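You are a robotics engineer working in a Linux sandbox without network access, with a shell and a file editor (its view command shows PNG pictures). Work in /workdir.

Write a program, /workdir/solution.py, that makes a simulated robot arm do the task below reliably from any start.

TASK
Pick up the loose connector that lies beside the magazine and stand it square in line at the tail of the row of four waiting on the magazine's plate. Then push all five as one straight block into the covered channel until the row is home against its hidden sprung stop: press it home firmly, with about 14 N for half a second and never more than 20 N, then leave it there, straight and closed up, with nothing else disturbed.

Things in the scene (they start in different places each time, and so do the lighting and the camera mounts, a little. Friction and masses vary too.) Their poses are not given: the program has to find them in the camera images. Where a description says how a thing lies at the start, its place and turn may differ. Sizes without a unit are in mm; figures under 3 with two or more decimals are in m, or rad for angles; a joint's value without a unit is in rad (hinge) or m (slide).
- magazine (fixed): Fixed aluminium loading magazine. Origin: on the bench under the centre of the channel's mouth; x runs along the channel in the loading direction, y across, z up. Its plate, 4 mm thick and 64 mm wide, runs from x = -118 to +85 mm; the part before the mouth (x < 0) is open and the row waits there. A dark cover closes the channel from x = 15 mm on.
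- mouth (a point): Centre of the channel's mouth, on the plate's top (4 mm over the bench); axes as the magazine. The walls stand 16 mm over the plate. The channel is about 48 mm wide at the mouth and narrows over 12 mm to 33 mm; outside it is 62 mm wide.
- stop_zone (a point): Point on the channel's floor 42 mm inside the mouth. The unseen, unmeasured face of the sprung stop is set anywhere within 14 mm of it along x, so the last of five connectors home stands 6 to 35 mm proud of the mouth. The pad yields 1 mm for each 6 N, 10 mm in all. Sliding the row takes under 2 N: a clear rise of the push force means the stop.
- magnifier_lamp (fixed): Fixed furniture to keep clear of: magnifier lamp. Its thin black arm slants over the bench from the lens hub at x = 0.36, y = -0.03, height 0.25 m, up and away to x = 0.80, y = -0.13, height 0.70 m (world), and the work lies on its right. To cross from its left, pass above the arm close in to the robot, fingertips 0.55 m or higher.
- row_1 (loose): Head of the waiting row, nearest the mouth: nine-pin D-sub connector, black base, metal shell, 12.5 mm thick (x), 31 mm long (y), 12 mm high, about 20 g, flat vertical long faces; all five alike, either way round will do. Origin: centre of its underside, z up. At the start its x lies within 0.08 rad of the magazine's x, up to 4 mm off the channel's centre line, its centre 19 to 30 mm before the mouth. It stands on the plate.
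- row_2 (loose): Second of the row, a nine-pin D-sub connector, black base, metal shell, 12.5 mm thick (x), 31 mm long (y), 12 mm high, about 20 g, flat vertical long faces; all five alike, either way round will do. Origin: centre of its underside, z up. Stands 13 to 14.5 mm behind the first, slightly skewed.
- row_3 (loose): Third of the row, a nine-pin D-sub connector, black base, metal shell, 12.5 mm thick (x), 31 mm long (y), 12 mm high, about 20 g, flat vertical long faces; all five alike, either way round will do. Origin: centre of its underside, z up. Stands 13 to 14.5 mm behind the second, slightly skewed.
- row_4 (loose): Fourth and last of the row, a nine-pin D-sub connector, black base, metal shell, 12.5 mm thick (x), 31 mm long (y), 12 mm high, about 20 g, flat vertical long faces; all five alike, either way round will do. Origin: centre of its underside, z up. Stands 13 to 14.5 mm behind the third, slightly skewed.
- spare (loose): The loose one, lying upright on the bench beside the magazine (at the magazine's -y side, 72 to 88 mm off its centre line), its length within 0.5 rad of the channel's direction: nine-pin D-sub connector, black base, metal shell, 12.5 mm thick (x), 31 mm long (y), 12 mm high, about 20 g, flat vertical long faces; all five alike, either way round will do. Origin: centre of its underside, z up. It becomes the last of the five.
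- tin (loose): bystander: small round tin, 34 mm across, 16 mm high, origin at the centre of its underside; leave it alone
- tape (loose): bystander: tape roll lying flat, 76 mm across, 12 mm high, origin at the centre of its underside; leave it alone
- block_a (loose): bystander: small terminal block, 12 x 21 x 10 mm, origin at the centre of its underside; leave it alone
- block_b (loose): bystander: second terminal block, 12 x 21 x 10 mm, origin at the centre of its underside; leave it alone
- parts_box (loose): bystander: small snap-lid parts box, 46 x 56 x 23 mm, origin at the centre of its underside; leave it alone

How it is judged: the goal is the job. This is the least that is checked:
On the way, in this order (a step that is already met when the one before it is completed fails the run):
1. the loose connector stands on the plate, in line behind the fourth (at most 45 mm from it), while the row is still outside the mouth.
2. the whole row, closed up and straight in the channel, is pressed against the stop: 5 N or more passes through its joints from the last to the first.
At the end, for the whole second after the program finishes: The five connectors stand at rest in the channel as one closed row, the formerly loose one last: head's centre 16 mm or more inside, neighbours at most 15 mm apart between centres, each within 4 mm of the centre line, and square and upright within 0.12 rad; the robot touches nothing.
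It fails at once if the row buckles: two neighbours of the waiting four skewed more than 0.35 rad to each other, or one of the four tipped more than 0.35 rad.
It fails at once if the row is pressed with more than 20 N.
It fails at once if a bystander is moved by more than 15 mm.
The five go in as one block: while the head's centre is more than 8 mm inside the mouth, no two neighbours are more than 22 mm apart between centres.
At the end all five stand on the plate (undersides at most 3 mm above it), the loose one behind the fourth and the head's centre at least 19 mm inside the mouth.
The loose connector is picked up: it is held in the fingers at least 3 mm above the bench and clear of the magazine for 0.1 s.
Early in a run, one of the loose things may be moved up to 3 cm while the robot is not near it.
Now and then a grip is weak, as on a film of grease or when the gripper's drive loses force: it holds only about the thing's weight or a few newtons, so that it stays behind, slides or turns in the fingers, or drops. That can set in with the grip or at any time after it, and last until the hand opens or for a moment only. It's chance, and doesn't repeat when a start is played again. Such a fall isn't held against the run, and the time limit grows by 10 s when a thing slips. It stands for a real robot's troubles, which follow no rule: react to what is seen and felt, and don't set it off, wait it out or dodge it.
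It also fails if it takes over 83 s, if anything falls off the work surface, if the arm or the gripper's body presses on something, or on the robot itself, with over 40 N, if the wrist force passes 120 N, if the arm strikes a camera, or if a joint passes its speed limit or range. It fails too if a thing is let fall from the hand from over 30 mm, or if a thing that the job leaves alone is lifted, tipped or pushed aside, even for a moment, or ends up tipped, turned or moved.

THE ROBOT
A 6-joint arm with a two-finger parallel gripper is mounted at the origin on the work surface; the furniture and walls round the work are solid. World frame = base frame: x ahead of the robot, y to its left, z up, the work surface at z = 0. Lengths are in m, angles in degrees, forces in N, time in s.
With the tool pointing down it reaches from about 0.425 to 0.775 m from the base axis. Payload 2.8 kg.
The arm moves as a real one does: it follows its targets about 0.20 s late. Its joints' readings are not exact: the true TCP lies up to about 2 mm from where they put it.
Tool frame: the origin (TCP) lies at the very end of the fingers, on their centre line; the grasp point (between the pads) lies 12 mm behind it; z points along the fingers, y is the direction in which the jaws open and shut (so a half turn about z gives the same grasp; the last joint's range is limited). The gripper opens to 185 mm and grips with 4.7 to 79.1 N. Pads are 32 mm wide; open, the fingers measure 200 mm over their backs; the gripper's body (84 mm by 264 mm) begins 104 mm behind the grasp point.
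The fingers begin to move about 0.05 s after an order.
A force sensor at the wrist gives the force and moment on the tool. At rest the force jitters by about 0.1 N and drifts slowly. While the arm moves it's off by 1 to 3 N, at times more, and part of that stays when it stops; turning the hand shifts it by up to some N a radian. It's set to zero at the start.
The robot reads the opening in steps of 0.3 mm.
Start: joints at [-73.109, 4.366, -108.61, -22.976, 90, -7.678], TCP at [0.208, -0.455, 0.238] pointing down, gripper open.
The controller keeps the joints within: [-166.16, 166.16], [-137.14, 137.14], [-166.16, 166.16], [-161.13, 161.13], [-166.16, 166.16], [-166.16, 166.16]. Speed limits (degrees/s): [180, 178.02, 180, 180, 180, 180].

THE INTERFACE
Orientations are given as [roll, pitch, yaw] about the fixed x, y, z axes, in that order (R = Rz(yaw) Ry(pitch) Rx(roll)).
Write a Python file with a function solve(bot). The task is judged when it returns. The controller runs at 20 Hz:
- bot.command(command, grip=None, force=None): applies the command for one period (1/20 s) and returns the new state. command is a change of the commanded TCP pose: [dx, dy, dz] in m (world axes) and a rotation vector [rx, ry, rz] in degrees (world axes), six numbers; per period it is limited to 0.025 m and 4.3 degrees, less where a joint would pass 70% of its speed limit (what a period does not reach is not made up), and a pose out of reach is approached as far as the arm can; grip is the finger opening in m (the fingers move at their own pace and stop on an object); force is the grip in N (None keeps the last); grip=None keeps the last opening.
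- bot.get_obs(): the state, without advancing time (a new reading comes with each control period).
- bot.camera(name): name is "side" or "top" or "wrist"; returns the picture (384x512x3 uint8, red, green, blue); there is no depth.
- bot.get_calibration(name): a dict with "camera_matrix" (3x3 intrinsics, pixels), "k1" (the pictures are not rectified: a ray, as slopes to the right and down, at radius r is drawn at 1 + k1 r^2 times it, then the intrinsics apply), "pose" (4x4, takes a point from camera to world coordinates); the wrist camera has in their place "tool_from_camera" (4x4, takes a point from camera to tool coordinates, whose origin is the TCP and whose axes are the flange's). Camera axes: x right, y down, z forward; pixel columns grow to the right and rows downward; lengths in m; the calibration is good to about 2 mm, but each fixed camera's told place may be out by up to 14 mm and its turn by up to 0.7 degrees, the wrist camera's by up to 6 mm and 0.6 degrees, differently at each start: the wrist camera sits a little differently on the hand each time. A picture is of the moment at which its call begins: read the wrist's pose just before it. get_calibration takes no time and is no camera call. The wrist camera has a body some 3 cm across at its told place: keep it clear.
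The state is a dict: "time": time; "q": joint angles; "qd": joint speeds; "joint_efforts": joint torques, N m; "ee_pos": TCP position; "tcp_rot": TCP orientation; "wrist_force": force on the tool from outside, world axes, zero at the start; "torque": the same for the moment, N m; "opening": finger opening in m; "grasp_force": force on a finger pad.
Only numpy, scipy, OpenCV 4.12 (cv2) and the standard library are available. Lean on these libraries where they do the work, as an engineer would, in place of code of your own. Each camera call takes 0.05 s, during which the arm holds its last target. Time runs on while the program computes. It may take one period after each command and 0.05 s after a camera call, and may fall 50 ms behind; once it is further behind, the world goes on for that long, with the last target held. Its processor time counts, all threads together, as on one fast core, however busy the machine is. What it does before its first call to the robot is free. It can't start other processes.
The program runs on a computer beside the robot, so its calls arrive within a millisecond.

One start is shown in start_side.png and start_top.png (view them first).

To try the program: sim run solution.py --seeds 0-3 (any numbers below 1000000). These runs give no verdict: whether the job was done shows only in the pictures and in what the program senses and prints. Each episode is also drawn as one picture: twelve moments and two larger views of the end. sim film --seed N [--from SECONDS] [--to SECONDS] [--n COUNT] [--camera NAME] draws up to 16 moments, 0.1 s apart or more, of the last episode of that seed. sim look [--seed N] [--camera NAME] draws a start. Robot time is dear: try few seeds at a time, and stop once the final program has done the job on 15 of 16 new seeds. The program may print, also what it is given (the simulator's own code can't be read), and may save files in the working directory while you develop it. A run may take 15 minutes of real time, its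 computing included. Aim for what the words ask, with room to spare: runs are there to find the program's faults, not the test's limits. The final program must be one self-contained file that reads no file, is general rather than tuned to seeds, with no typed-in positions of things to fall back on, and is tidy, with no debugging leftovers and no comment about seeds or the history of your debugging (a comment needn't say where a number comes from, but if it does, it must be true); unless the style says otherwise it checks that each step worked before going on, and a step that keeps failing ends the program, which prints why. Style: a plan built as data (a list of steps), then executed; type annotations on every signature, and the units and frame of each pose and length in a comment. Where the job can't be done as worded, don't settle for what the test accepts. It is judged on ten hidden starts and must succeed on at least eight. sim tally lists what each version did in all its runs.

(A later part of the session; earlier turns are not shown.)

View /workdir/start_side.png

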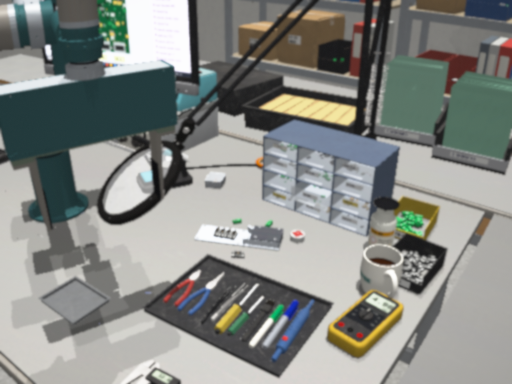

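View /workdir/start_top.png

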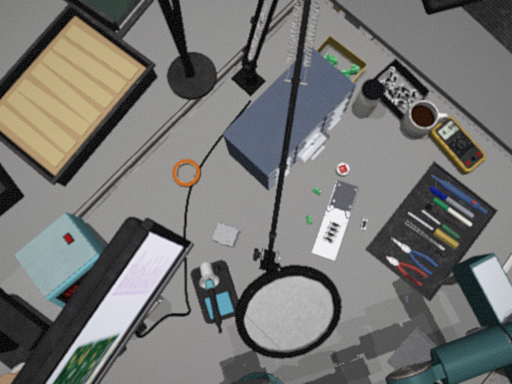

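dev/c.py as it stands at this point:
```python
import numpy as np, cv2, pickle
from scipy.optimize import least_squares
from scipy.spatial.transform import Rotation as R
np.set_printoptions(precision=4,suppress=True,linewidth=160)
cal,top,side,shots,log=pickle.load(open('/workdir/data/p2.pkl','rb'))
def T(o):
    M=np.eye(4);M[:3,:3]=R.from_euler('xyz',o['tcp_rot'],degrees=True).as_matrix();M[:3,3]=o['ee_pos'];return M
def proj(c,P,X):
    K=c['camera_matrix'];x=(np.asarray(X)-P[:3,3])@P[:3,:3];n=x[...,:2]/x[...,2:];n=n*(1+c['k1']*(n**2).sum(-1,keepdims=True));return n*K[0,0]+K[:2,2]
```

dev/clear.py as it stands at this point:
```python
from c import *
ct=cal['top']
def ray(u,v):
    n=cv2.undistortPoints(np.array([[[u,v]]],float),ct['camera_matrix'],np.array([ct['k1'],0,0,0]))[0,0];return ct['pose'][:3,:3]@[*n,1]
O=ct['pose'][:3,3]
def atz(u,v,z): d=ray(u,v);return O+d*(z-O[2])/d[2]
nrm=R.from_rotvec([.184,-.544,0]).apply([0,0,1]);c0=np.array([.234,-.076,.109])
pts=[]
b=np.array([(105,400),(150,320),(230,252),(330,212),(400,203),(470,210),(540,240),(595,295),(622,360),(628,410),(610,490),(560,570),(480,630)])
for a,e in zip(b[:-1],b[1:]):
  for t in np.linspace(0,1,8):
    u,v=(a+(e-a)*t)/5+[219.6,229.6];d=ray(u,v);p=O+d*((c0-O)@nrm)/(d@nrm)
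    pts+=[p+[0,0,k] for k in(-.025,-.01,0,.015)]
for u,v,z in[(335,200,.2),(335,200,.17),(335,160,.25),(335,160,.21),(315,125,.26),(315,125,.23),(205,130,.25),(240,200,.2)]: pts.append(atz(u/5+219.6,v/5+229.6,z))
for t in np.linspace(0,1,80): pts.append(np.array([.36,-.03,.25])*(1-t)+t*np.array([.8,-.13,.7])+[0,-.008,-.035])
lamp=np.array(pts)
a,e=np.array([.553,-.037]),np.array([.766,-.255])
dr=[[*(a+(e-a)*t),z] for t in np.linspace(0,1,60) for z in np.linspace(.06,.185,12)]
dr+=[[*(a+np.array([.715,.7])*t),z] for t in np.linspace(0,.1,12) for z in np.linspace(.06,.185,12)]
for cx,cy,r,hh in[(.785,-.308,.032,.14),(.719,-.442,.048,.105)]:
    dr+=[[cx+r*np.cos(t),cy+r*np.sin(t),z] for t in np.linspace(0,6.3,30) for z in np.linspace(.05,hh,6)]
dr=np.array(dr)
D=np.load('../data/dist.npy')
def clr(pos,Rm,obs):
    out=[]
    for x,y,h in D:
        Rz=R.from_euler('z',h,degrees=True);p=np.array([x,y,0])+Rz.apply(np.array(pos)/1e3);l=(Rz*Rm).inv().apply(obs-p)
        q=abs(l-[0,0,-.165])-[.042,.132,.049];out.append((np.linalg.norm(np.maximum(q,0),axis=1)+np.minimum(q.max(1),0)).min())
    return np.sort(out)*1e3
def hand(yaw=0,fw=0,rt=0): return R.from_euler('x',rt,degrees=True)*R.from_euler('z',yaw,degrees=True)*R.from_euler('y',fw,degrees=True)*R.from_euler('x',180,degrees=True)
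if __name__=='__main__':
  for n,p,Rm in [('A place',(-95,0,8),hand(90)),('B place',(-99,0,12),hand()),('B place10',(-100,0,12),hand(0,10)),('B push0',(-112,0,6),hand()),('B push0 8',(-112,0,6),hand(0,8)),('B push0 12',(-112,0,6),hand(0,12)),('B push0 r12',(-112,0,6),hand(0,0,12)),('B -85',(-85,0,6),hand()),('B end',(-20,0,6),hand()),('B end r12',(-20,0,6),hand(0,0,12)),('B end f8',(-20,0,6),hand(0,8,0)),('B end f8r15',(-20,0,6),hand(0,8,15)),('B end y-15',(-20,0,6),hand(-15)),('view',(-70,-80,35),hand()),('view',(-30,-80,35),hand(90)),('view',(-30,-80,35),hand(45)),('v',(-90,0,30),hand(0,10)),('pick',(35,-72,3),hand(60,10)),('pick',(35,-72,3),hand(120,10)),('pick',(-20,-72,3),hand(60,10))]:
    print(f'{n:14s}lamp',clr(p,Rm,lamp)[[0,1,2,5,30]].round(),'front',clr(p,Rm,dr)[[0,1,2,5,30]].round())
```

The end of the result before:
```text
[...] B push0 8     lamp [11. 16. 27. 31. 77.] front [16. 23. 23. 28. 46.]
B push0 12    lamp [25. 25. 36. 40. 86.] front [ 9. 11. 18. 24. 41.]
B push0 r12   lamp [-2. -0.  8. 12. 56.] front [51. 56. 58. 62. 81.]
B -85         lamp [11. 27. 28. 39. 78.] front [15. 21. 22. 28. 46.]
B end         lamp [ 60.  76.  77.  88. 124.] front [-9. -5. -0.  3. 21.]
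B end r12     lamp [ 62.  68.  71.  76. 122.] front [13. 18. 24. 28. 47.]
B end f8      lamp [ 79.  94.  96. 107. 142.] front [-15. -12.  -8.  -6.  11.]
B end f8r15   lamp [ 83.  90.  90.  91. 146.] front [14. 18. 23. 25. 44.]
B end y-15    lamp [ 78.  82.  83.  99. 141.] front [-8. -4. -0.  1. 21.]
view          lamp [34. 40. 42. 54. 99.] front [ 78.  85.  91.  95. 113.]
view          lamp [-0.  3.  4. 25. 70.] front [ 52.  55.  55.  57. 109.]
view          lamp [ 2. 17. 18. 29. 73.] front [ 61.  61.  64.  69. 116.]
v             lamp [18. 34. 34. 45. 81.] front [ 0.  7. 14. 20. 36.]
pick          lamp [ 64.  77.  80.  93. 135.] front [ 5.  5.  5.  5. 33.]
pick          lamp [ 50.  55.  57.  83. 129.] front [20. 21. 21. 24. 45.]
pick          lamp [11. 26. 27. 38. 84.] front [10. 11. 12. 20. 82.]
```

```bash
cd /workdir/dev; cat > ba.py <<'E'
from c import *
cw=cal['wrist']
def Mg(p): M=np.eye(4);M[:3,:3]=R.from_euler('z',p[3]).as_matrix();M[:3,3]=p[:3];return M
def D(p): M=np.eye(4);M[:3,:3]=R.from_rotvec(p[3:]).as_matrix();M[:3,3]=p[:3];return M
def rect(o,im,mag,d,z,xs,ys):
    gx,gy=np.meshgrid(xs,ys);P=np.linalg.inv(Mg(mag))@T(o)@cw['tool_from_camera']@D(d)
    m=proj(cw,P,np.dstack([gx,gy,gx*0+z])).astype(np.float32);return cv2.remap(im,m,None,cv2.INTER_CUBIC),m
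mag=np.array([.5305,-.245,0,np.radians(-28.7)]);d=np.zeros(6)
s=.00025;u=np.arange(-20,21)*s;r=np.hypot(*np.meshgrid(u,u));tm=cv2.GaussianBlur(((r<.0033)&(r>.0012)).astype(np.float32),(0,0),2.5)
obs=[]
for i,(n,o,im) in enumerate(shots[2:],2):
  for k,(x,y) in enumerate([(.026,.023),(.026,-.023),(.074,.023),(.074,-.023)]):
    a,m=rect(o,np.log(im.mean(2)+5).astype(np.float32),mag,d,.023,x+np.arange(-44,45)*s,y+np.arange(-44,45)*s)
    rr=cv2.matchTemplate(a,tm,cv2.TM_CCOEFF_NORMED);rr=cv2.resize(rr,None,fx=5,fy=5,interpolation=2);_,mx,_,l=cv2.minMaxLoc(rr)
    q=(np.array(l)-2)/5+20;px=cv2.getRectSubPix(m[...,0].copy(),(1,1),tuple(q))[0,0],cv2.getRectSubPix(m[...,1].copy(),(1,1),tuple(q))[0,0]
    print(n,k,round(mx,2),(q-44)*.25)
    if mx>.8:obs.append((i,k,px))
def f(p):
    a,b,z=p[9:12];S=np.array([(.05-a,b,z),(.05-a,-b,z),(.05+a,b,z),(.05+a,-b,z)])
    return np.r_[np.concatenate([proj(cw,np.linalg.inv(Mg([p[0],p[1],0,p[2]]))@T(shots[i][1])@cw['tool_from_camera']@D(p[3:9]),S[k])-px for i,k,px in obs]),p[3:6]/.003*.2,p[6:9]/.006*.2]
r=least_squares(f,np.r_[mag[[0,1,3]],d,.024,.023,.023],x_scale=.001);print(r.x*1e3);print(r.fun[:-6].reshape(-1,8) if len(obs)%4==0 else r.fun, r.fun.std())
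print(np.sqrt(np.diag(np.linalg.inv(r.jac.T@r.jac)))*.2e3)
mag=[*r.x[:2],0,r.x[2]];d=r.x[3:9]
xs=np.arange(-.125,.095,s/2);ys=np.arange(.04,-.04,-s/2)
out=[]
for i,z in((6,.004),(7,.004),(7,r.x[11])):
    a=rect(shots[i][1],shots[i][2][...,::-1].copy(),mag,d,z,xs,ys)[0]
    a=(255*(a/255.)**.6).astype(np.uint8)
    for x in(-.118,0,.015,.085):a[::4,round((x+.125)/s*2)]=(0,0,255)
    for y in(-.032,0,.032):a[round((.04-y)/s*2),::4]=(0,0,255)
    out.append(a)
cv2.imwrite('../m.png',np.vstack(out))
pickle.dump((mag,d),open('../data/ba.pkl','wb'))
E
python3 ba.py
```

View /workdir/m.png

```text
a100 0 0.91 [ 0.35 -1.4 ]
a100 1 0.67 [ 1.65 -1.15]
a100 2 0.97 [-1.15 -0.9 ]
a100 3 0.98 [-0.7  -0.65]
a35 0 0.96 [-0.05 -1.5 ]
a35 1 1.0 [ 0.45 -1.4 ]
a35 2 0.97 [-1.1 -0.9]
a35 3 0.99 [-0.6 -0.9]
b35 0 0.59 [-0.65  2.35]
b35 1 0.96 [0.3 2.1]
b35 2 0.93 [-0.95  2.9 ]
b35 3 0.95 [-0.7   2.85]
c35 0 0.97 [1.5  4.85]
c35 1 0.98 [2.1 5. ]
c35 2 0.92 [0.65 5.6 ]
c35 3 0.98 [1.15 5.65]
d35 0 0.83 [1.85 4.1 ]
d35 1 0.97 [2.2  3.85]
d35 2 0.95 [0.95 4.55]
d35 3 0.96 [1.3 4.4]
e35 0 0.96 [ 0.6 -1.1]
e35 1 0.99 [ 1.05 -1.1 ]
e35 2 0.95 [-0.4 -0.6]
e35 3 0.99 [-0.05 -0.6 ]
e8 0 0.94 [ 0.6 -0.9]
e8 1 0.98 [ 1.05 -1.1 ]
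e8 2 0.92 [-0.2  -0.45]
e8 3 0.97 [ 0.15 -0.6 ]
touch 0 0.94 [ 0.6 -0.9]
touch 1 0.97 [ 1.05 -1.1 ]
touch 2 0.92 [-0.15 -0.4 ]
touch 3 0.97 [ 0.15 -0.6 ]
[ 532.7397 -246.7228 -494.9273   -3.9071   -2.8539   -0.4875   -0.1956    5.0092    5.3765   23.0241   22.5209   26.81  ]
[ 0.0507  0.272   0.0414 -0.0216  0.1028 -0.0051 -0.1401 -0.0372  0.0208 -0.0245  0.0009 -0.1107  0.051  -0.0081 -0.1281  0.1704  0.099   0.1222 -0.0228
 -0.0592 -0.1322  0.0166  0.018  -0.0422 -0.0372 -0.1009 -0.0091 -0.1186  0.0626 -0.2288 -0.0505  0.2001  0.123  -0.0792  0.0016  0.156  -0.0656  0.0368
  0.0069  0.0391 -0.0519  0.0097  0.0273 -0.0517  0.0326 -0.011   0.024  -0.0021 -0.0157  0.075   0.055   0.023  -0.065  -0.0478  0.0152 -0.0422 -0.0409
  0.0279  0.0381 -0.1112 -0.2605 -0.1903 -0.0325 -0.0065  0.167   0.1792] 0.09575469954030194
[0.1457 0.0834 1.852  0.2838 0.7156 2.9182 1.1783 1.1772 1.8042 0.0479 0.0469 3.0157]
```

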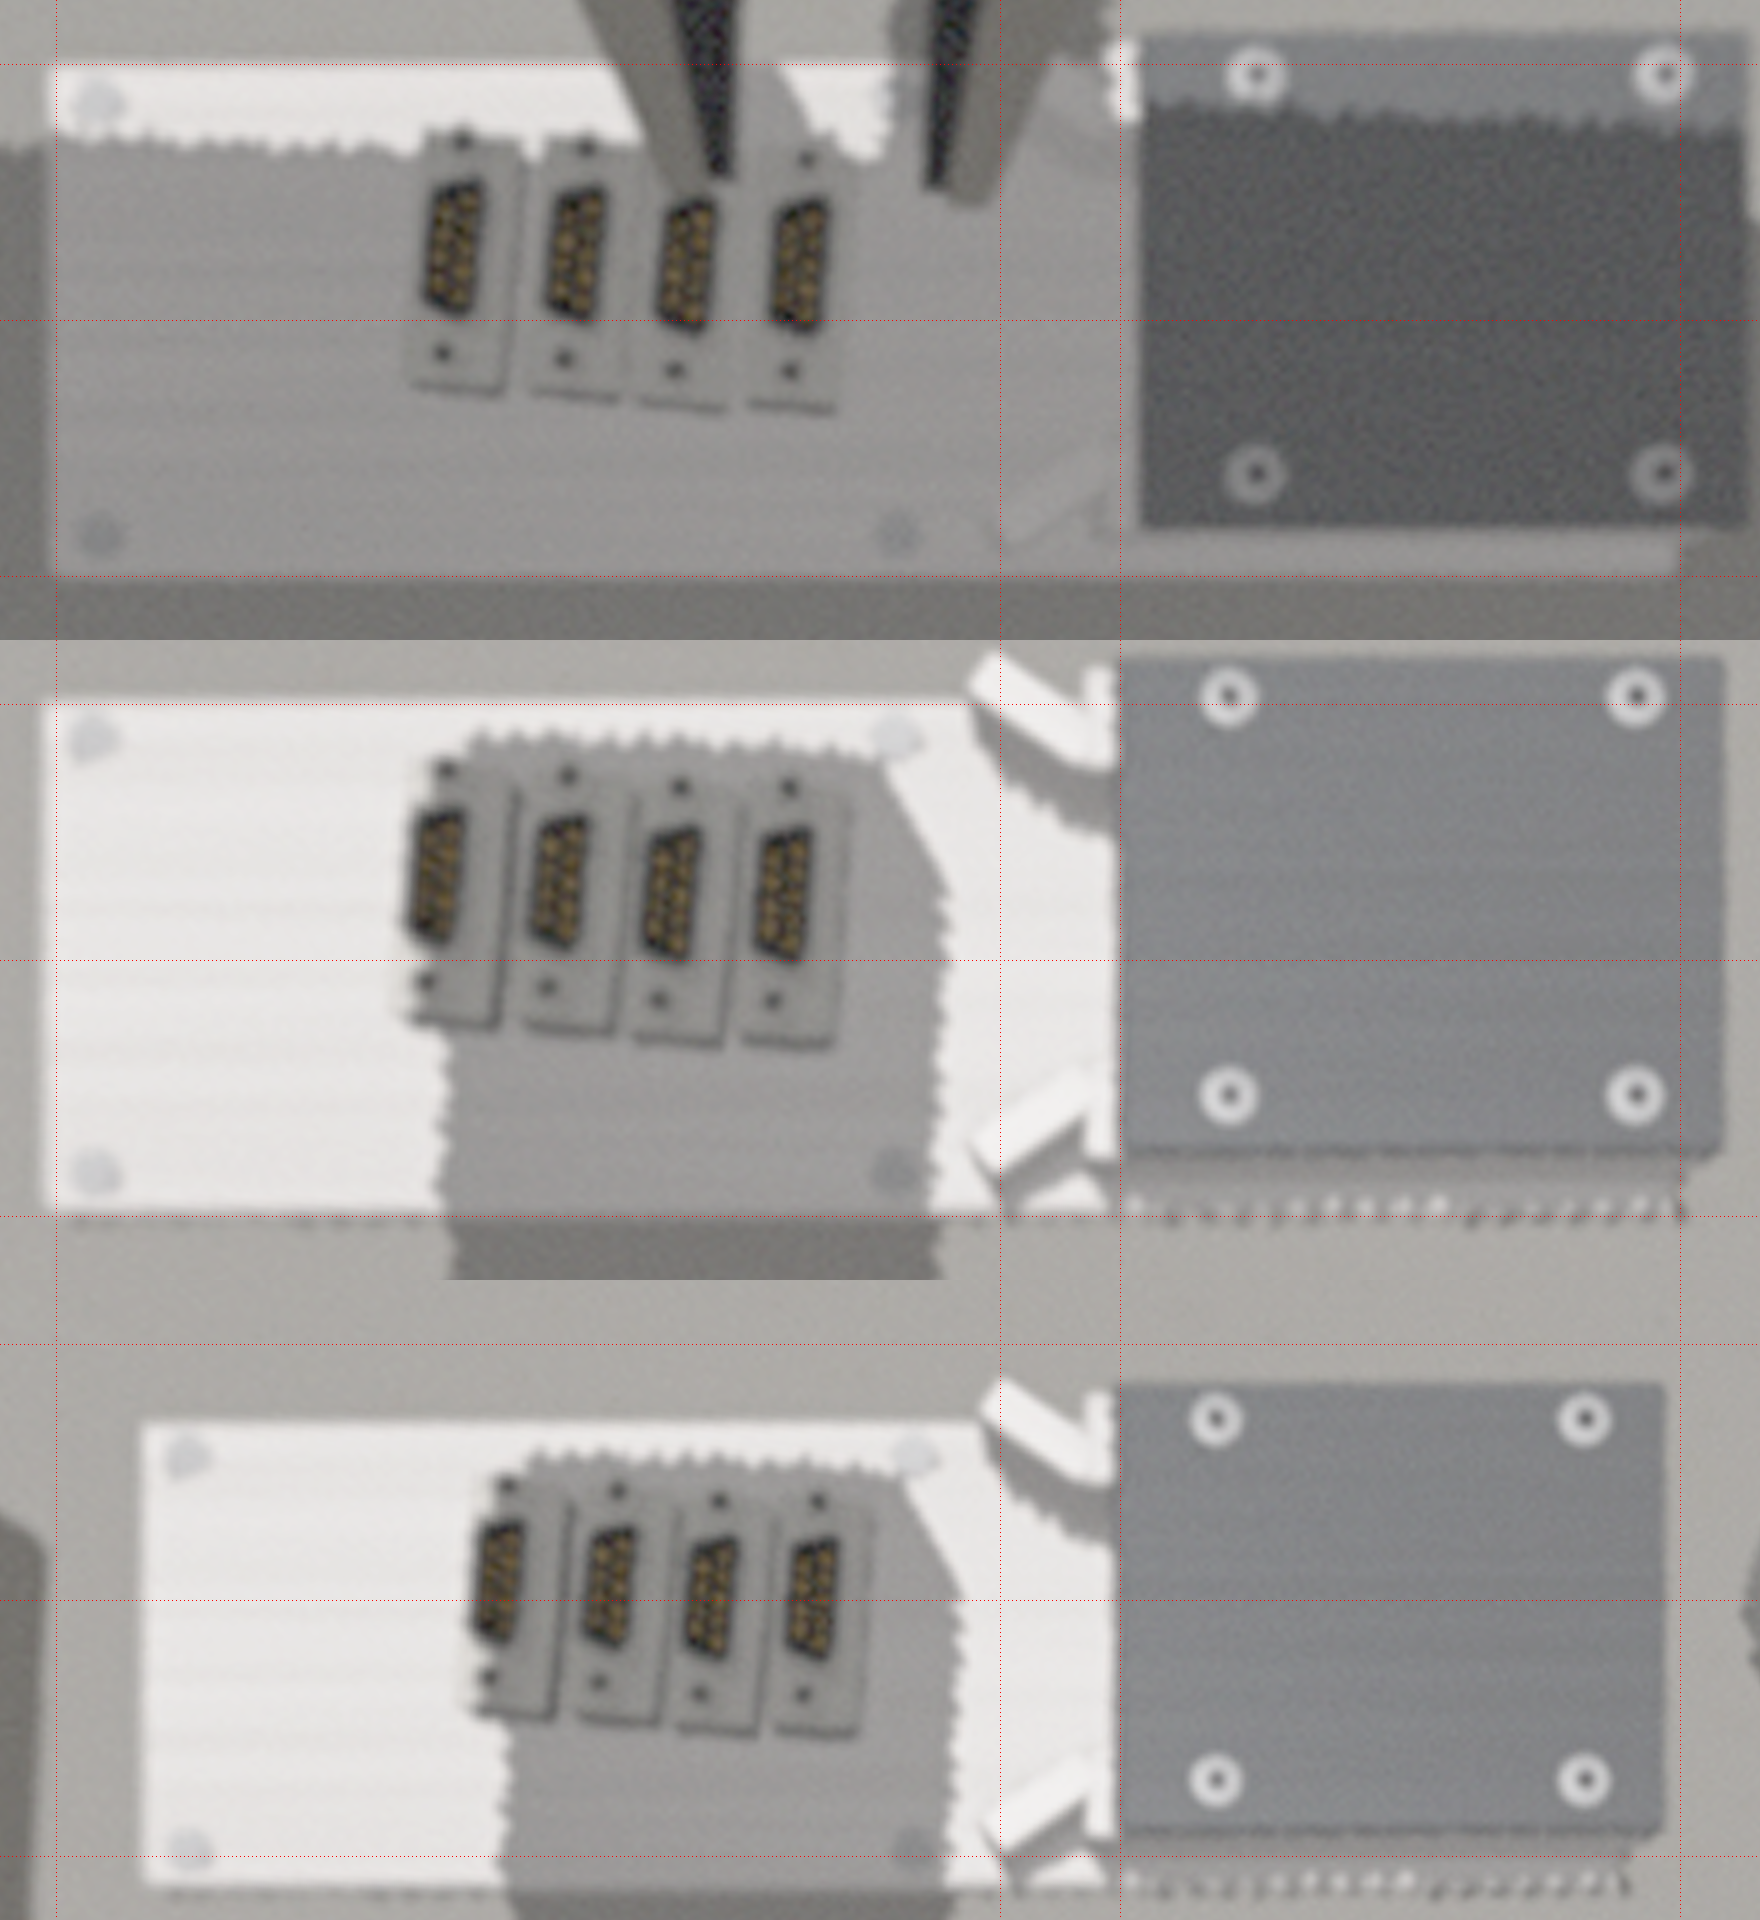

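```bash
cd /workdir/dev; cat > furn.py <<'E'
from c import *
mag,d=pickle.load(open('../data/ba.pkl','rb'));cw=cal['wrist']
def D(p): M=np.eye(4);M[:3,:3]=R.from_rotvec(p[3:]).as_matrix();M[:3,3]=p[:3];return M
import clear
sh=np.array([-.0073,.0033,0])
out=[]
for i in (0,1,2,7):
    n,o,im=shots[i];P=T(o)@cw['tool_from_camera']@D(d)
    a=cv2.resize((255*(im[...,::-1]/255)**.7).astype(np.uint8),None,fx=1.75,fy=1.75,interpolation=2)
    e0,e1=np.array([.553,-.037]),np.array([.766,-.255])
    L=np.array([[*(e0+(e1-e0)*t),z] for t in np.linspace(0,1,150) for z in(0,.184)])
    for X,col in((clear.lamp,(0,0,255)),(L,(0,255,0))):
        X=X+sh;x=(X-P[:3,3])@P[:3,:3];X=X[(x[:,2]>0)&(np.hypot(x[:,0],x[:,1])<1.5*x[:,2])]
        for p in proj(cw,P,X):cv2.circle(a,tuple(int(v) for v in (p+.5)*1.75),1,col,-1)
    out.append(a)
cv2.imwrite('../m.png',np.vstack([np.hstack(out[:2]),np.hstack(out[2:])]))
E
python3 furn.py
```

View /workdir/m.png

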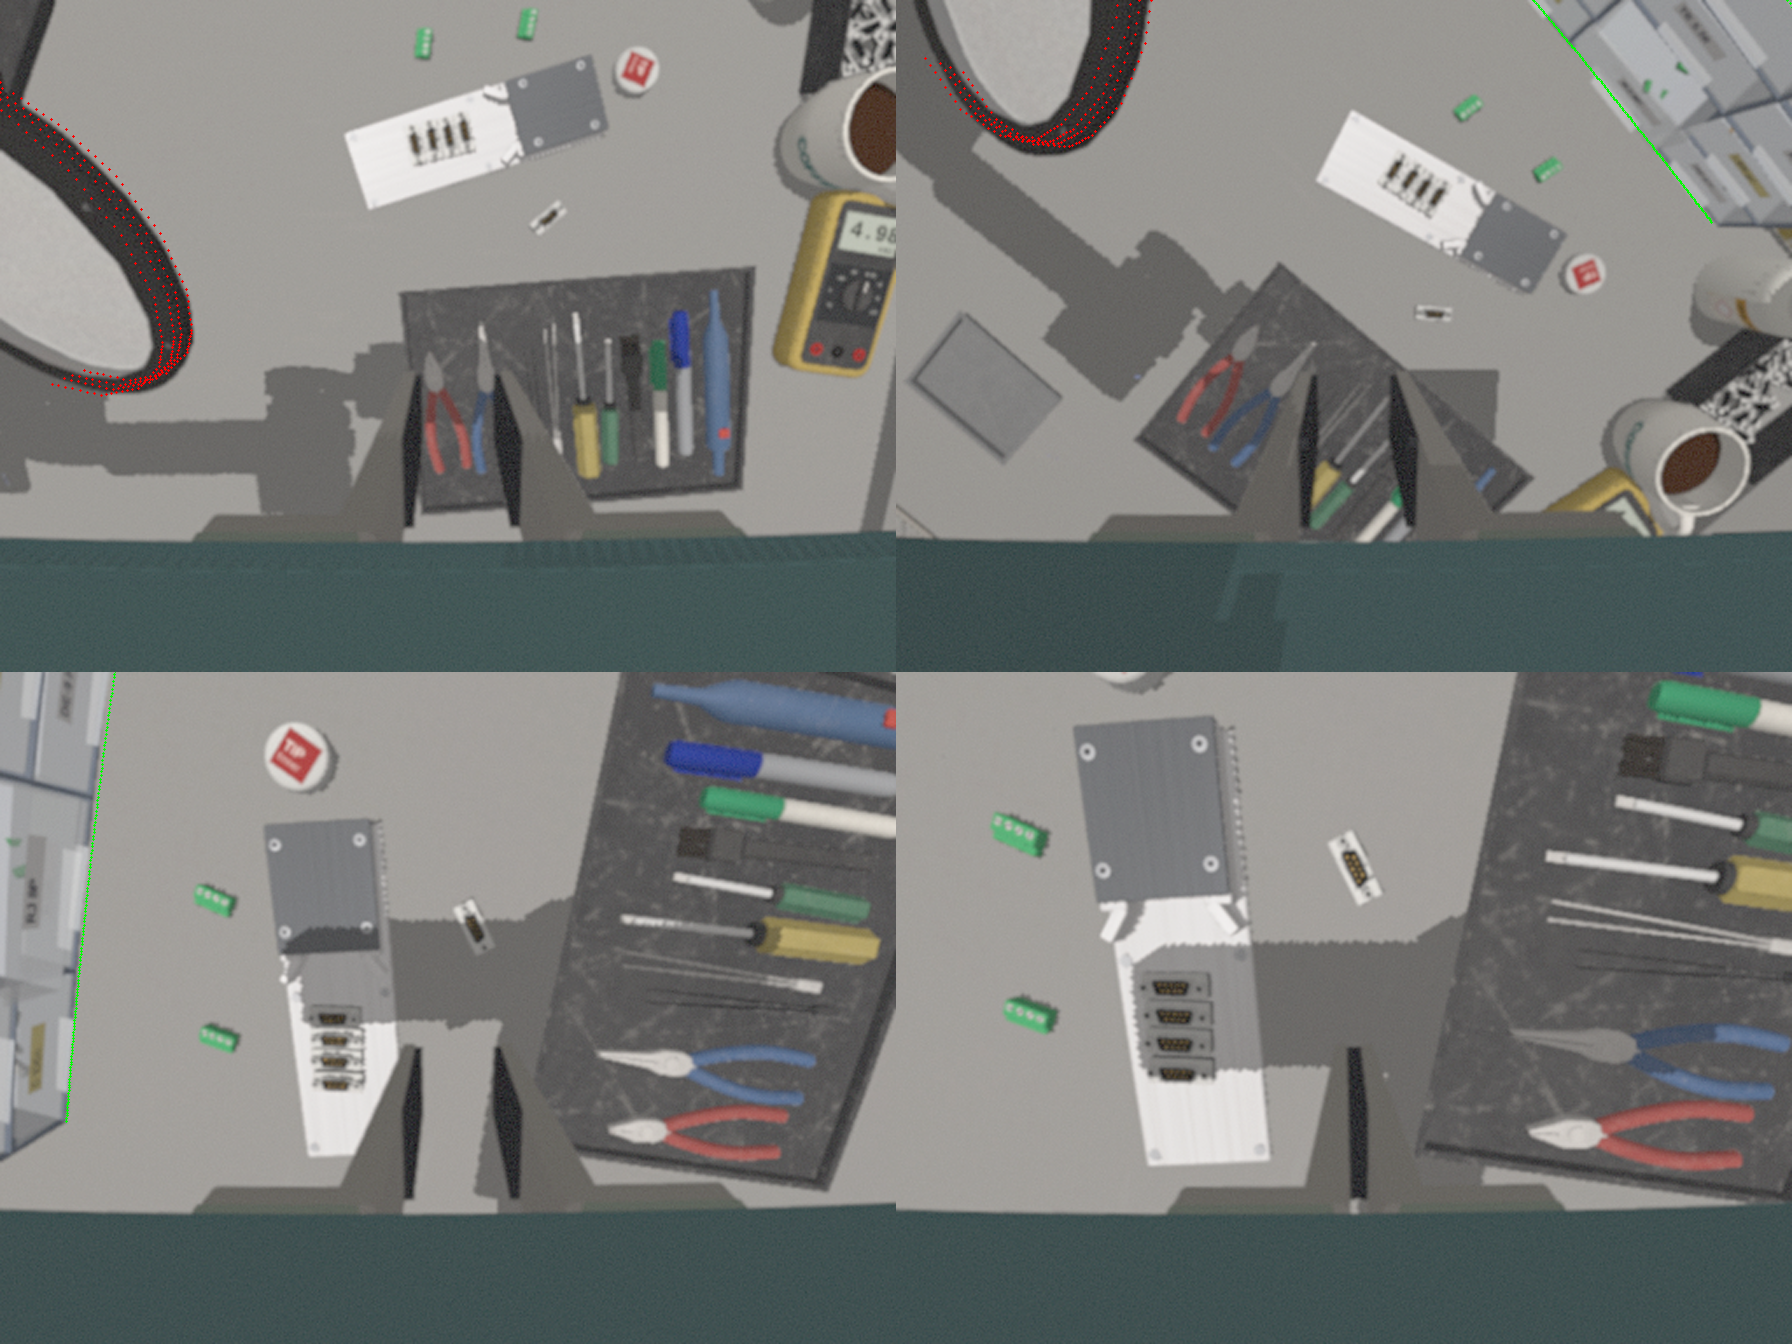

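```bash
cd /workdir; cat > solution.py <<'E'
"""Add the loose connector to the waiting row and push all five home into the magazine.

Units: m, s, N, and degrees for angles. A Pose is a 4x4 matrix; "in frame F" means that it takes
points from the posed thing's own frame to F. Frames:
  world      the robot's base: x ahead, y left, z up from the bench.
  magazine   on the bench under the mouth: x into the channel, y left, z up.
  connector  centre of its underside: x across its thickness, y along its length, z up.
  pusher     on the plate under the line where the fingers push: axes as the magazine.
  tool       at the TCP: z along the fingers, y along the jaws, x towards the wrist camera.

The gripper's body is long, and has room between the lamp's lens and the drawer unit only when it
lies across the channel. So the connector is held by its ends, the row is pushed with the edges of
the fingers, and the hand leans a little away from the furniture.
"""
from __future__ import annotations

from dataclasses import dataclass
from typing import Any, Callable

import cv2
import numpy as np
from scipy.optimize import least_squares, minimize
from scipy.spatial.transform import Rotation

Array = np.ndarray
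Pose = np.ndarray
Box = tuple[float, float, float, float]  # x from, x to, y from, y to: m, in the frame it goes with


class StepFailed(Exception):
    """A step did not work; the plan may try again."""


class Abort(Exception):
    """It is not safe to go on."""


# ---------------------------------------------------------------- geometry

def pose(x: float = 0.0, y: float = 0.0, z: float = 0.0,
         yaw: float = 0.0, pitch: float = 0.0, roll: float = 0.0) -> Pose:
    """Pose from a position (m) and fixed-axis angles (degrees)."""
    result = np.eye(4)
    result[:3, :3] = Rotation.from_euler("xyz", [roll, pitch, yaw], degrees=True).as_matrix()
    result[:3, 3] = x, y, z
    return result


def apply(frame: Pose, points: Array) -> Array:
    """Take points (..., 3; m) from a frame to its parent."""
    return np.asarray(points) @ frame[:3, :3].T + frame[:3, 3]


def difference(start: Pose, end: Pose) -> Array:
    """Shift (m) and rotation vector (degrees) from start to end, in their parent's axes."""
    turn = Rotation.from_matrix(end[:3, :3] @ start[:3, :3].T).as_rotvec(degrees=True)
    return np.r_[end[:3, 3] - start[:3, 3], turn]


def displaced(start: Pose, change: Array) -> Pose:
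    """The pose that lies `change` (as from difference) away from start."""
    result = start.copy()
    result[:3, 3] += change[:3]
    result[:3, :3] = Rotation.from_rotvec(change[3:], degrees=True).as_matrix() @ start[:3, :3]
    return result


def fold(angle: float) -> float:
    """An angle (degrees) modulo a half turn, within -90..90."""
    return (angle + 90.0) % 180.0 - 90.0


def grid(box: Box, pixel: float) -> tuple[Array, Array]:
    """The x and y (m) of each pixel of a plan view of box, `pixel` m apart."""
    return tuple(np.meshgrid(np.arange(box[0], box[1] + pixel / 2, pixel),
                             np.arange(box[2], box[3] + pixel / 2, pixel)))


# ---------------------------------------------------------------- the parts and the hand

THICKNESS, LENGTH, HEIGHT = 0.0125, 0.031, 0.012  # m, a connector along its own x, y, z
PLATE_TOP, PLATE_TAIL, PLATE_END = 0.004, -0.118, 0.085  # m, magazine z, x, x
PLATE_HALF_WIDTH = 0.032  # m, magazine y
COVER_START = 0.015  # m, magazine x
# m, magazine frame: the heads of the cover's four screws, as measured in wrist pictures.
SCREWS = np.array([(x, y, 0.026) for x in (0.0273, 0.0733) for y in (-0.0225, 0.0225)])
HOME_RANGE = (-0.0345, -0.0065)  # m, magazine x of the last connector's back when the row is home

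PAD_HALF_WIDTH, FINGER_THICKNESS = 0.016, 0.0075  # m, tool x and y
OPEN, PUSH_OPENING = 0.043, 0.012  # m between the pads: round a connector, and for pushing
GRIP_FORCE, PRESS_FORCE = 12.0, 14.0  # N
TIP_GAP = 0.0012  # m, from the fingers' lowest corner down to the surface while gripping
PUSH_GAP = 0.002  # m, the same while pushing
CARRY_LIFT = 0.011  # m, from the bench up to the carried connector: low, so a fall is harmless
HOVER = 0.024  # m, from the bench up to the fingertips where they pass over loose things

# Tool in the connector frame while holding it: leaning 6 degrees forward, with the connector near
# the pads' front edge so that they stay behind the fourth connector.
GRASP = pose(0.008, 0.0, TIP_GAP, pitch=6.0, roll=180.0) @ pose(-PAD_HALF_WIDTH)
# Tool in the pusher frame: leaning 8 degrees forward and 14 to the right.
PUSHER = pose(-0.0014, 0.0, PUSH_GAP + 0.0033, pitch=8.0, roll=194.0) @ pose(-PAD_HALF_WIDTH)

# Tool in the magazine frame for the survey; different turns and heights reveal the camera's mount.
SURVEY_POSES = (pose(-0.035, -0.075, 0.100, yaw=-35.0, roll=180.0),
                pose(-0.062, -0.070, 0.035, yaw=0.0, roll=180.0),
                pose(-0.045, -0.045, 0.035, yaw=-50.0, roll=180.0))
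BENCH_AREA: Box = (0.25, 0.85, -0.60, 0.10)  # world: searched for the magazine
WORK_AREA: Box = (-0.135, 0.095, -0.135, 0.045)  # magazine: searched for connectors


# ---------------------------------------------------------------- vision

@dataclass
class View:
    """One picture, with what is needed to relate it to the world."""
    image: Array
    calibration: dict[str, Any]
    carrier: Pose  # world frame: the tool for the wrist camera, the identity for a fixed one

    def project(self, mount: Pose, points: Array) -> Array:
        """Pixels of world points (m) for a camera at `mount` in the carrier's frame."""
        local = apply(np.linalg.inv(self.carrier @ mount), points)
        slopes = local[..., :2] / local[..., 2:]
        slopes = slopes * (1.0 + self.calibration["k1"] * (slopes ** 2).sum(-1, keepdims=True))
        matrix = self.calibration["camera_matrix"]
        return slopes * np.diag(matrix)[:2] + matrix[:2, 2]

    def plan(self, mount: Pose, frame: Pose, box: Box, pixel: float) -> Array:
        """Plan view of box in the plane z = 0 of a world pose, as log intensity per colour."""
        x, y = grid(box, pixel)
        pixels = self.project(mount, apply(frame, np.dstack([x, y, np.zeros_like(x)])))
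        logarithm = np.log(self.image.astype(np.float32) + 8.0)
        return cv2.remap(logarithm, pixels.astype(np.float32), None, cv2.INTER_CUBIC,
                         borderMode=cv2.BORDER_REPLICATE)


@dataclass
class Connector:
    """A connector as seen from above."""
    x: float  # m, in the frame it was looked for in
    y: float  # m, same frame
    yaw: float  # degrees, same frame, -90..90

    def __str__(self) -> str:
        return f"({self.x * 1e3:.1f} mm, {self.y * 1e3:.1f} mm, {self.yaw:.1f} deg)"


def find_magazine(view: View) -> Pose:
    """Rough world pose of the magazine in a fixed camera's view: bright plate, dark cover."""
    pixel, reach = 0.003, 0.132  # m: size of a pixel, half the side of the template
    bench = view.plan(view.calibration["pose"], pose(z=PLATE_TOP), BENCH_AREA, pixel).mean(2)
    u, v = grid((-reach, reach, -reach, reach), pixel)
    matches = []
    for yaw in np.arange(-90.0, 90.0, 2.5):
        x, y, _ = np.moveaxis(apply(pose(yaw=-yaw), np.dstack([u, v, np.zeros_like(u)])), 2, 0)
        body = (abs(y) < PLATE_HALF_WIDTH) & (x > PLATE_TAIL) & (x < PLATE_END)
        template = np.where(x < COVER_START, 1.0, -1.0) * body
        template[(abs(y) < 0.012) & (x > -0.070) & (x < -0.020)] = -0.5
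        mask = (abs(y) < 0.045) & (x > -0.130) & (x < 0.090)
        scores = cv2.matchTemplate(bench, template.astype(np.float32), cv2.TM_CCOEFF_NORMED,
                                   mask=mask.astype(np.float32))
        _, score, _, place = cv2.minMaxLoc(np.nan_to_num(scores, posinf=0.0))
        matches.append((score, place, yaw))
    score, (column, row), yaw = max(matches)
    if score < 0.65:
        raise StepFailed(f"no magazine in the top view (best match {score:.2f})")
    return pose(BENCH_AREA[0] + reach + column * pixel, BENCH_AREA[2] + reach + row * pixel, yaw=yaw)


def find_screws(view: View, mount: Pose, magazine: Pose) -> dict[int, Array]:
    """Pixels of the clearly seen cover screws, by index; `magazine` (world) may be 4 cm out."""
    pixel, reach, ring = 0.0004, 0.072, 0.0048  # m: pixel, half sides of the search and template
    centre = SCREWS.mean(0)
    frame = magazine @ pose(*centre)
    cover = view.plan(mount, frame, (-reach, reach, -reach, reach), pixel).mean(2)
    radius = np.hypot(*grid((-ring, ring, -ring, ring), pixel))
    template = cv2.GaussianBlur(((radius > 0.0012) & (radius < 0.0033)).astype(np.float32), (0, 0), 1.6)
    scores = cv2.matchTemplate(cover, template, cv2.TM_CCOEFF_NORMED)
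    tolerant = cv2.dilate(np.maximum(scores, 0.0) ** 2, np.ones((5, 5)))
    patterns = []
    for yaw in np.arange(-6.0, 6.1, 1.5):
        offsets = np.rint(apply(pose(yaw=yaw), SCREWS - centre)[:, :2] / pixel).astype(int)
        total = sum(np.roll(tolerant, (-dy, -dx), (0, 1)) for dx, dy in offsets)
        _, score, _, place = cv2.minMaxLoc(total)
        patterns.append((score, (offsets + place).tolist()))
    found = {}
    for index, place in enumerate(max(patterns)[1]):
        patch = cv2.resize(cv2.getRectSubPix(scores, (11, 11), place), None, fx=9, fy=9,
                           interpolation=cv2.INTER_LANCZOS4)
        _, score, _, peak = cv2.minMaxLoc(patch)
        if score > 0.85:
            x, y = (np.array(place) + (np.array(peak) - 49) / 9) * pixel - reach + ring
            found[index] = view.project(mount, apply(frame, [x, y, 0.0]))
    return found


def fit_scene(sightings: list[tuple[View, dict[int, Array]]], told_mount: Pose,
              magazine: Pose) -> tuple[Pose, Pose, float]:
    """Fit the camera's mount (tool frame) and the magazine (world); also gives the rms in pixels."""
    spread = np.r_[[0.0035] * 3, [0.35] * 3]  # m and degrees, expected error of the told mount

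    def unpack(values: Array) -> tuple[Pose, Pose]:
        return (displaced(told_mount, values[:6] * spread),
                magazine @ pose(values[6] * 1e-3, values[7] * 1e-3, yaw=values[8]))

    def residuals(values: Array) -> Array:
        mount, frame = unpack(values)
        errors = [view.project(mount, apply(frame, SCREWS[index])) - pixel
                  for view, screws in sightings for index, pixel in screws.items()]
        return np.r_[np.concatenate(errors), 0.15 * values[:6]]

    start = least_squares(residuals, np.zeros(9)).x
    fit = least_squares(residuals, start, loss="soft_l1", f_scale=0.3)
    return *unpack(fit.x), float(np.sqrt(np.mean(fit.fun[:-6] ** 2)))


def fit_connector(plan: Array, pixel: float, start: Array) -> tuple[Array, float]:
    """Match a connector's top (dark insert, two holes) to a plan view.

    `start` and the result are column, row and yaw (degrees); the correlation is also returned.
    """
    x, y = grid((-0.0048, 0.0048, -0.0148, 0.0148), pixel)  # m, connector frame
    insert = (abs(x) < 0.0032) & (abs(y) < 0.0078)
    holes = np.hypot(x, abs(y) - 0.0125) < 0.0012
    template = cv2.GaussianBlur(-(insert | holes).astype(np.float32), (0, 0), 0.0006 / pixel)
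    points = np.dstack([x, y]) / pixel

    def mismatch(values: Array) -> float:
        where = points @ pose(yaw=values[2])[:2, :2].T + values[:2]
        patch = cv2.remap(plan, where.astype(np.float32), None, cv2.INTER_LINEAR,
                          borderMode=cv2.BORDER_REPLICATE)
        return -float(cv2.matchTemplate(patch, template, cv2.TM_CCOEFF_NORMED)[0, 0])

    simplex = start + np.vstack([np.zeros(3), np.diag([1.0, 1.0, 3.0])])
    fit = minimize(mismatch, start, method="Nelder-Mead",
                   options={"initial_simplex": simplex, "xatol": 0.1, "fatol": 1e-3})
    return fit.x, -fit.fun


def find_connectors(view: View, mount: Pose, frame: Pose, box: Box) -> list[Connector]:
    """Upright connectors that stand within box on the plane z = 0 of a world pose."""
    pixel = 0.0004  # m
    plan = view.plan(mount, frame @ pose(z=HEIGHT), box, pixel)
    blue = np.ascontiguousarray(plan[..., 2])
    dark = cv2.morphologyEx(cv2.GaussianBlur(blue, (0, 0), 2.0), cv2.MORPH_BLACKHAT, np.ones((27, 27)))
    gold = cv2.GaussianBlur(plan[..., 0] - blue, (0, 0), 2.5)
    gold = cv2.morphologyEx(gold, cv2.MORPH_TOPHAT, np.ones((27, 27)))
    pins = ((dark > 0.7) & (gold > 0.25)).astype(np.uint8)
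    found = []
    for outline in cv2.findContours(pins, cv2.RETR_EXTERNAL, cv2.CHAIN_APPROX_NONE)[0]:
        if not 25e-6 < cv2.contourArea(outline) * pixel ** 2 < 150e-6:
            continue
        (column, row), _, yaw = cv2.fitEllipse(outline)
        (column, row, yaw), score = fit_connector(blue, pixel, np.array([column, row, yaw]))
        if score > 0.75:
            found.append(Connector(box[0] + column * pixel, box[2] + row * pixel, fold(yaw)))
    return sorted(found, key=lambda connector: -connector.x)
E
cat > dev/t1.py <<'E'
import sys,time;sys.path.insert(0,'/workdir')
from c import *
import solution as S
D=np.load('../data/dist.npy')
t=time.process_time();m=S.find_magazine(S.View(top,cal['top'],np.eye(4)));print(m[:2,3],time.process_time()-t)
mount=told=cal['wrist']['tool_from_camera'];si=[]
for n,o,im in shots[2:8]:
    t=time.process_time();v=S.View(im,cal['wrist'],T(o));sc=S.find_screws(v,mount,m);si.append((v,sc));mount,m,rms=S.fit_scene(si,told,m)
    print(n,list(sc),S.difference(np.eye(4),m),S.difference(told,mount),rms,time.process_time()-t)
of=S.fit_connector
def w(*a):
    r=of(*a);print('    ',a[2].round(1),r[0].round(1),round(r[1],2)) if len(sys.argv)>1 else 0;return r
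S.fit_connector=w
for n,o,im in shots:
    t=time.process_time();v=S.View(im,cal['wrist'],T(o))
    print(n,*S.find_connectors(v,mount,m@S.pose(z=.004),S.WORK_AREA),round(time.process_time()-t,2))
    print('    spare',*S.find_connectors(v,mount,m,(-.05,.05,-.12,-.04)))
E
cd dev; python3 t1.py v
```

```text
[ 0.538 -0.249] 2.755060618
a100 [1, 2, 3] [  0.5284  -0.2471   0.       0.       0.     -28.1165] [-0.     -0.      0.0007 -0.0803 -0.0449 -0.0002] 0.06255942042415426 0.6631893449999993
a35 [0, 1, 2, 3] [  0.5274  -0.2484   0.       0.       0.     -28.0626] [-0.     -0.      0.0008 -0.359  -0.0832  0.0008] 0.05193431178694977 0.2009493149999999
b35 [0, 2, 3] [  0.5323  -0.2466   0.       0.       0.     -28.1324] [ 0.0031 -0.0042  0.001  -0.3856 -0.0577  0.0553] 0.07302960575982881 0.10984686299999957
c35 [0, 1, 2, 3] [  0.5322  -0.2465   0.       0.       0.     -28.0463] [ 0.003  -0.0044  0.0011 -0.3953 -0.019  -0.0211] 0.07326745173339339 0.13967571699999937
d35 [0, 2, 3] [  0.5324  -0.2466   0.       0.       0.     -28.3359] [ 0.0027 -0.0041  0.0012 -0.389   0.0177  0.2578] 0.08182785614714234 0.11186444999999967
e35 [0, 1, 2, 3] [  0.5324  -0.2466   0.       0.       0.     -28.3627] [ 0.0027 -0.0041  0.0012 -0.3863  0.0245  0.2746] 0.07782826776737188 0.09377703999999998
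     [276.9 347.2 177.4] [275.7 344.4 175.6] 0.91
lamp1 (-24.7 mm, 2.8 mm, -4.4 deg) 0.9
    spare
lamp2 0.35
    spare
     [209.7 351.7 171.8] [209.6 350.3 175.2] 0.88
     [173.2 352.5 174.3] [173.8 352.3 175.2] 0.91
     [275.3 347.  179.4] [275.2 346.6 175.1] 0.94
     [242.7 346.5 174.5] [242.5 346.8 173.7] 0.89
     [398.8 135.4 115.9] [395.1 133.9 114.3] 0.87
a100 (23.0 mm, -81.4 mm, -65.7 deg) (-24.9 mm, 3.6 mm, -4.9 deg) (-38.0 mm, 3.7 mm, -6.3 deg) (-51.2 mm, 5.1 mm, -4.8 deg) (-65.5 mm, 5.9 mm, -4.8 deg) 0.53
     [185.7  97.3 115. ] [181.9  95.9 114.3] 0.88
    spare (22.7 mm, -81.6 mm, -65.7 deg)
     [173.  353.8 174. ] [172.7 352.6 173.5] 0.9
     [209.1 351.  175. ] [208.6 350.4 175.4] 0.87
     [275.7 347.6 174.9] [274.7 346.7 175.8] 0.95
     [242.3 346.8 174.8] [242.6 347.  175.4] 0.89
     [396.9 133.8 113.8] [395.6 133.7 111.8] 0.85
a35 (23.2 mm, -81.5 mm, -68.2 deg) (-25.1 mm, 3.7 mm, -4.2 deg) (-38.0 mm, 3.8 mm, -4.6 deg) (-51.6 mm, 5.2 mm, -4.6 deg) (-65.9 mm, 6.0 mm, -6.5 deg) 0.54
     [183.5  95.6 113.9] [182.2  95.6 111.8] 0.86
    spare (22.9 mm, -81.8 mm, -68.2 deg)
     [275.7 347.3 172.7] [275.6 347.2 176.3] 0.94
     [243.2 349.5 176. ] [241.8 347.  173.1] 0.79
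     [395.4 133.2 113.2] [393.8 133.2 113. ] 0.88
b35 (22.5 mm, -81.7 mm, -67.0 deg) (-24.8 mm, 3.9 mm, -3.7 deg) (-38.3 mm, 3.8 mm, -6.9 deg) 0.39
     [184.1  96.6 112.8] [182.2  96.5 112.9] 0.89
    spare (22.9 mm, -81.4 mm, -67.1 deg)
     [173.8 352.7 173.1] [173.5 352.6 174.9] 0.94
     [209.8 351.  170.5] [209.6 350.6 175.1] 0.85
     [394.  131.7 114.7] [393.7 132.4 113.3] 0.97
c35 (22.5 mm, -82.0 mm, -66.7 deg) (-51.2 mm, 5.2 mm, -4.9 deg) (-65.6 mm, 6.0 mm, -5.1 deg) 0.34
     [183.4  95.1 115.1] [183.2  95.9 113.3] 0.97
    spare (23.3 mm, -81.6 mm, -66.7 deg)
     [173.8 351.5 176.2] [173.4 351.5 174.5] 0.94
     [210.1 349.8 173.6] [209.6 349.6 174.1] 0.95
     [276.1 346.3 174.4] [275.5 346.5 175.7] 0.97
     [243.1 347.3 171.9] [242.8 346.6 170.8] 0.84
     [394.3 134.2 114. ] [393.9 134.7 113.4] 0.95
d35 (22.6 mm, -81.1 mm, -66.6 deg) (-24.8 mm, 3.6 mm, -4.3 deg) (-37.9 mm, 3.7 mm, -9.2 deg) (-51.2 mm, 4.9 mm, -5.9 deg) (-65.6 mm, 5.6 mm, -5.5 deg) 0.56
     [183.6  95.5 114.1] [183.3  96.  113.5] 0.96
    spare (23.3 mm, -81.6 mm, -66.5 deg)
     [173.8 353.2 175.2] [173.7 352.4 175.2] 0.91
     [210.1 350.7 176.8] [209.  350.8 174.5] 0.96
     [275.5 346.8 176. ] [275.2 346.8 175.7] 0.97
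     [242.5 346.8 175.6] [241.8 347.2 174.5] 0.96
     [395.2 133.4 113.8] [394.9 133.6 113.9] 0.96
e35 (23.0 mm, -81.6 mm, -66.1 deg) (-24.9 mm, 3.7 mm, -4.3 deg) (-38.3 mm, 3.9 mm, -5.5 deg) (-51.4 mm, 5.3 mm, -5.5 deg) (-65.5 mm, 5.9 mm, -4.8 deg) 0.48
     [183.1  95.6 113.5] [182.9  95.8 113.8] 0.96
    spare (23.1 mm, -81.7 mm, -66.2 deg)
     [173.  352.6 174.2] [173.  352.4 174.4] 0.92
     [209.4 350.7 173.2] [209.  350.7 174.8] 0.95
     [275.3 346.8 174.5] [274.9 346.9 175.2] 0.96
     [242.3 346.8 173.9] [241.7 347.1 174.4] 0.96
     [394.9 133.4 113.5] [394.7 133.5 113.5] 0.95
e8 (22.9 mm, -81.6 mm, -66.5 deg) (-25.0 mm, 3.8 mm, -4.8 deg) (-38.3 mm, 3.9 mm, -5.6 deg) (-51.4 mm, 5.3 mm, -5.2 deg) (-65.8 mm, 5.9 mm, -5.6 deg) 2.19
     [183.1  95.6 113.4] [182.8  95.7 113.5] 0.96
    spare (23.1 mm, -81.7 mm, -66.5 deg)
     [172.9 352.  175.1] [172.9 352.5 174.4] 0.92
     [209.2 351.2 176.6] [208.9 350.8 174.6] 0.93
     [275.3 346.4 176.1] [275.  346.9 175.7] 0.96
     [242.3 346.9 174.5] [241.6 347.2 174.6] 0.96
     [394.8 133.4 113.7] [394.5 133.5 113.2] 0.95
touch (22.8 mm, -81.6 mm, -66.8 deg) (-25.0 mm, 3.8 mm, -4.3 deg) (-38.4 mm, 3.9 mm, -5.4 deg) (-51.4 mm, 5.3 mm, -5.4 deg) (-65.8 mm, 6.0 mm, -5.6 deg) 0.53
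     [182.9  95.7 113.7] [182.7  95.8 113.2] 0.96
    spare (23.1 mm, -81.7 mm, -66.8 deg)
```

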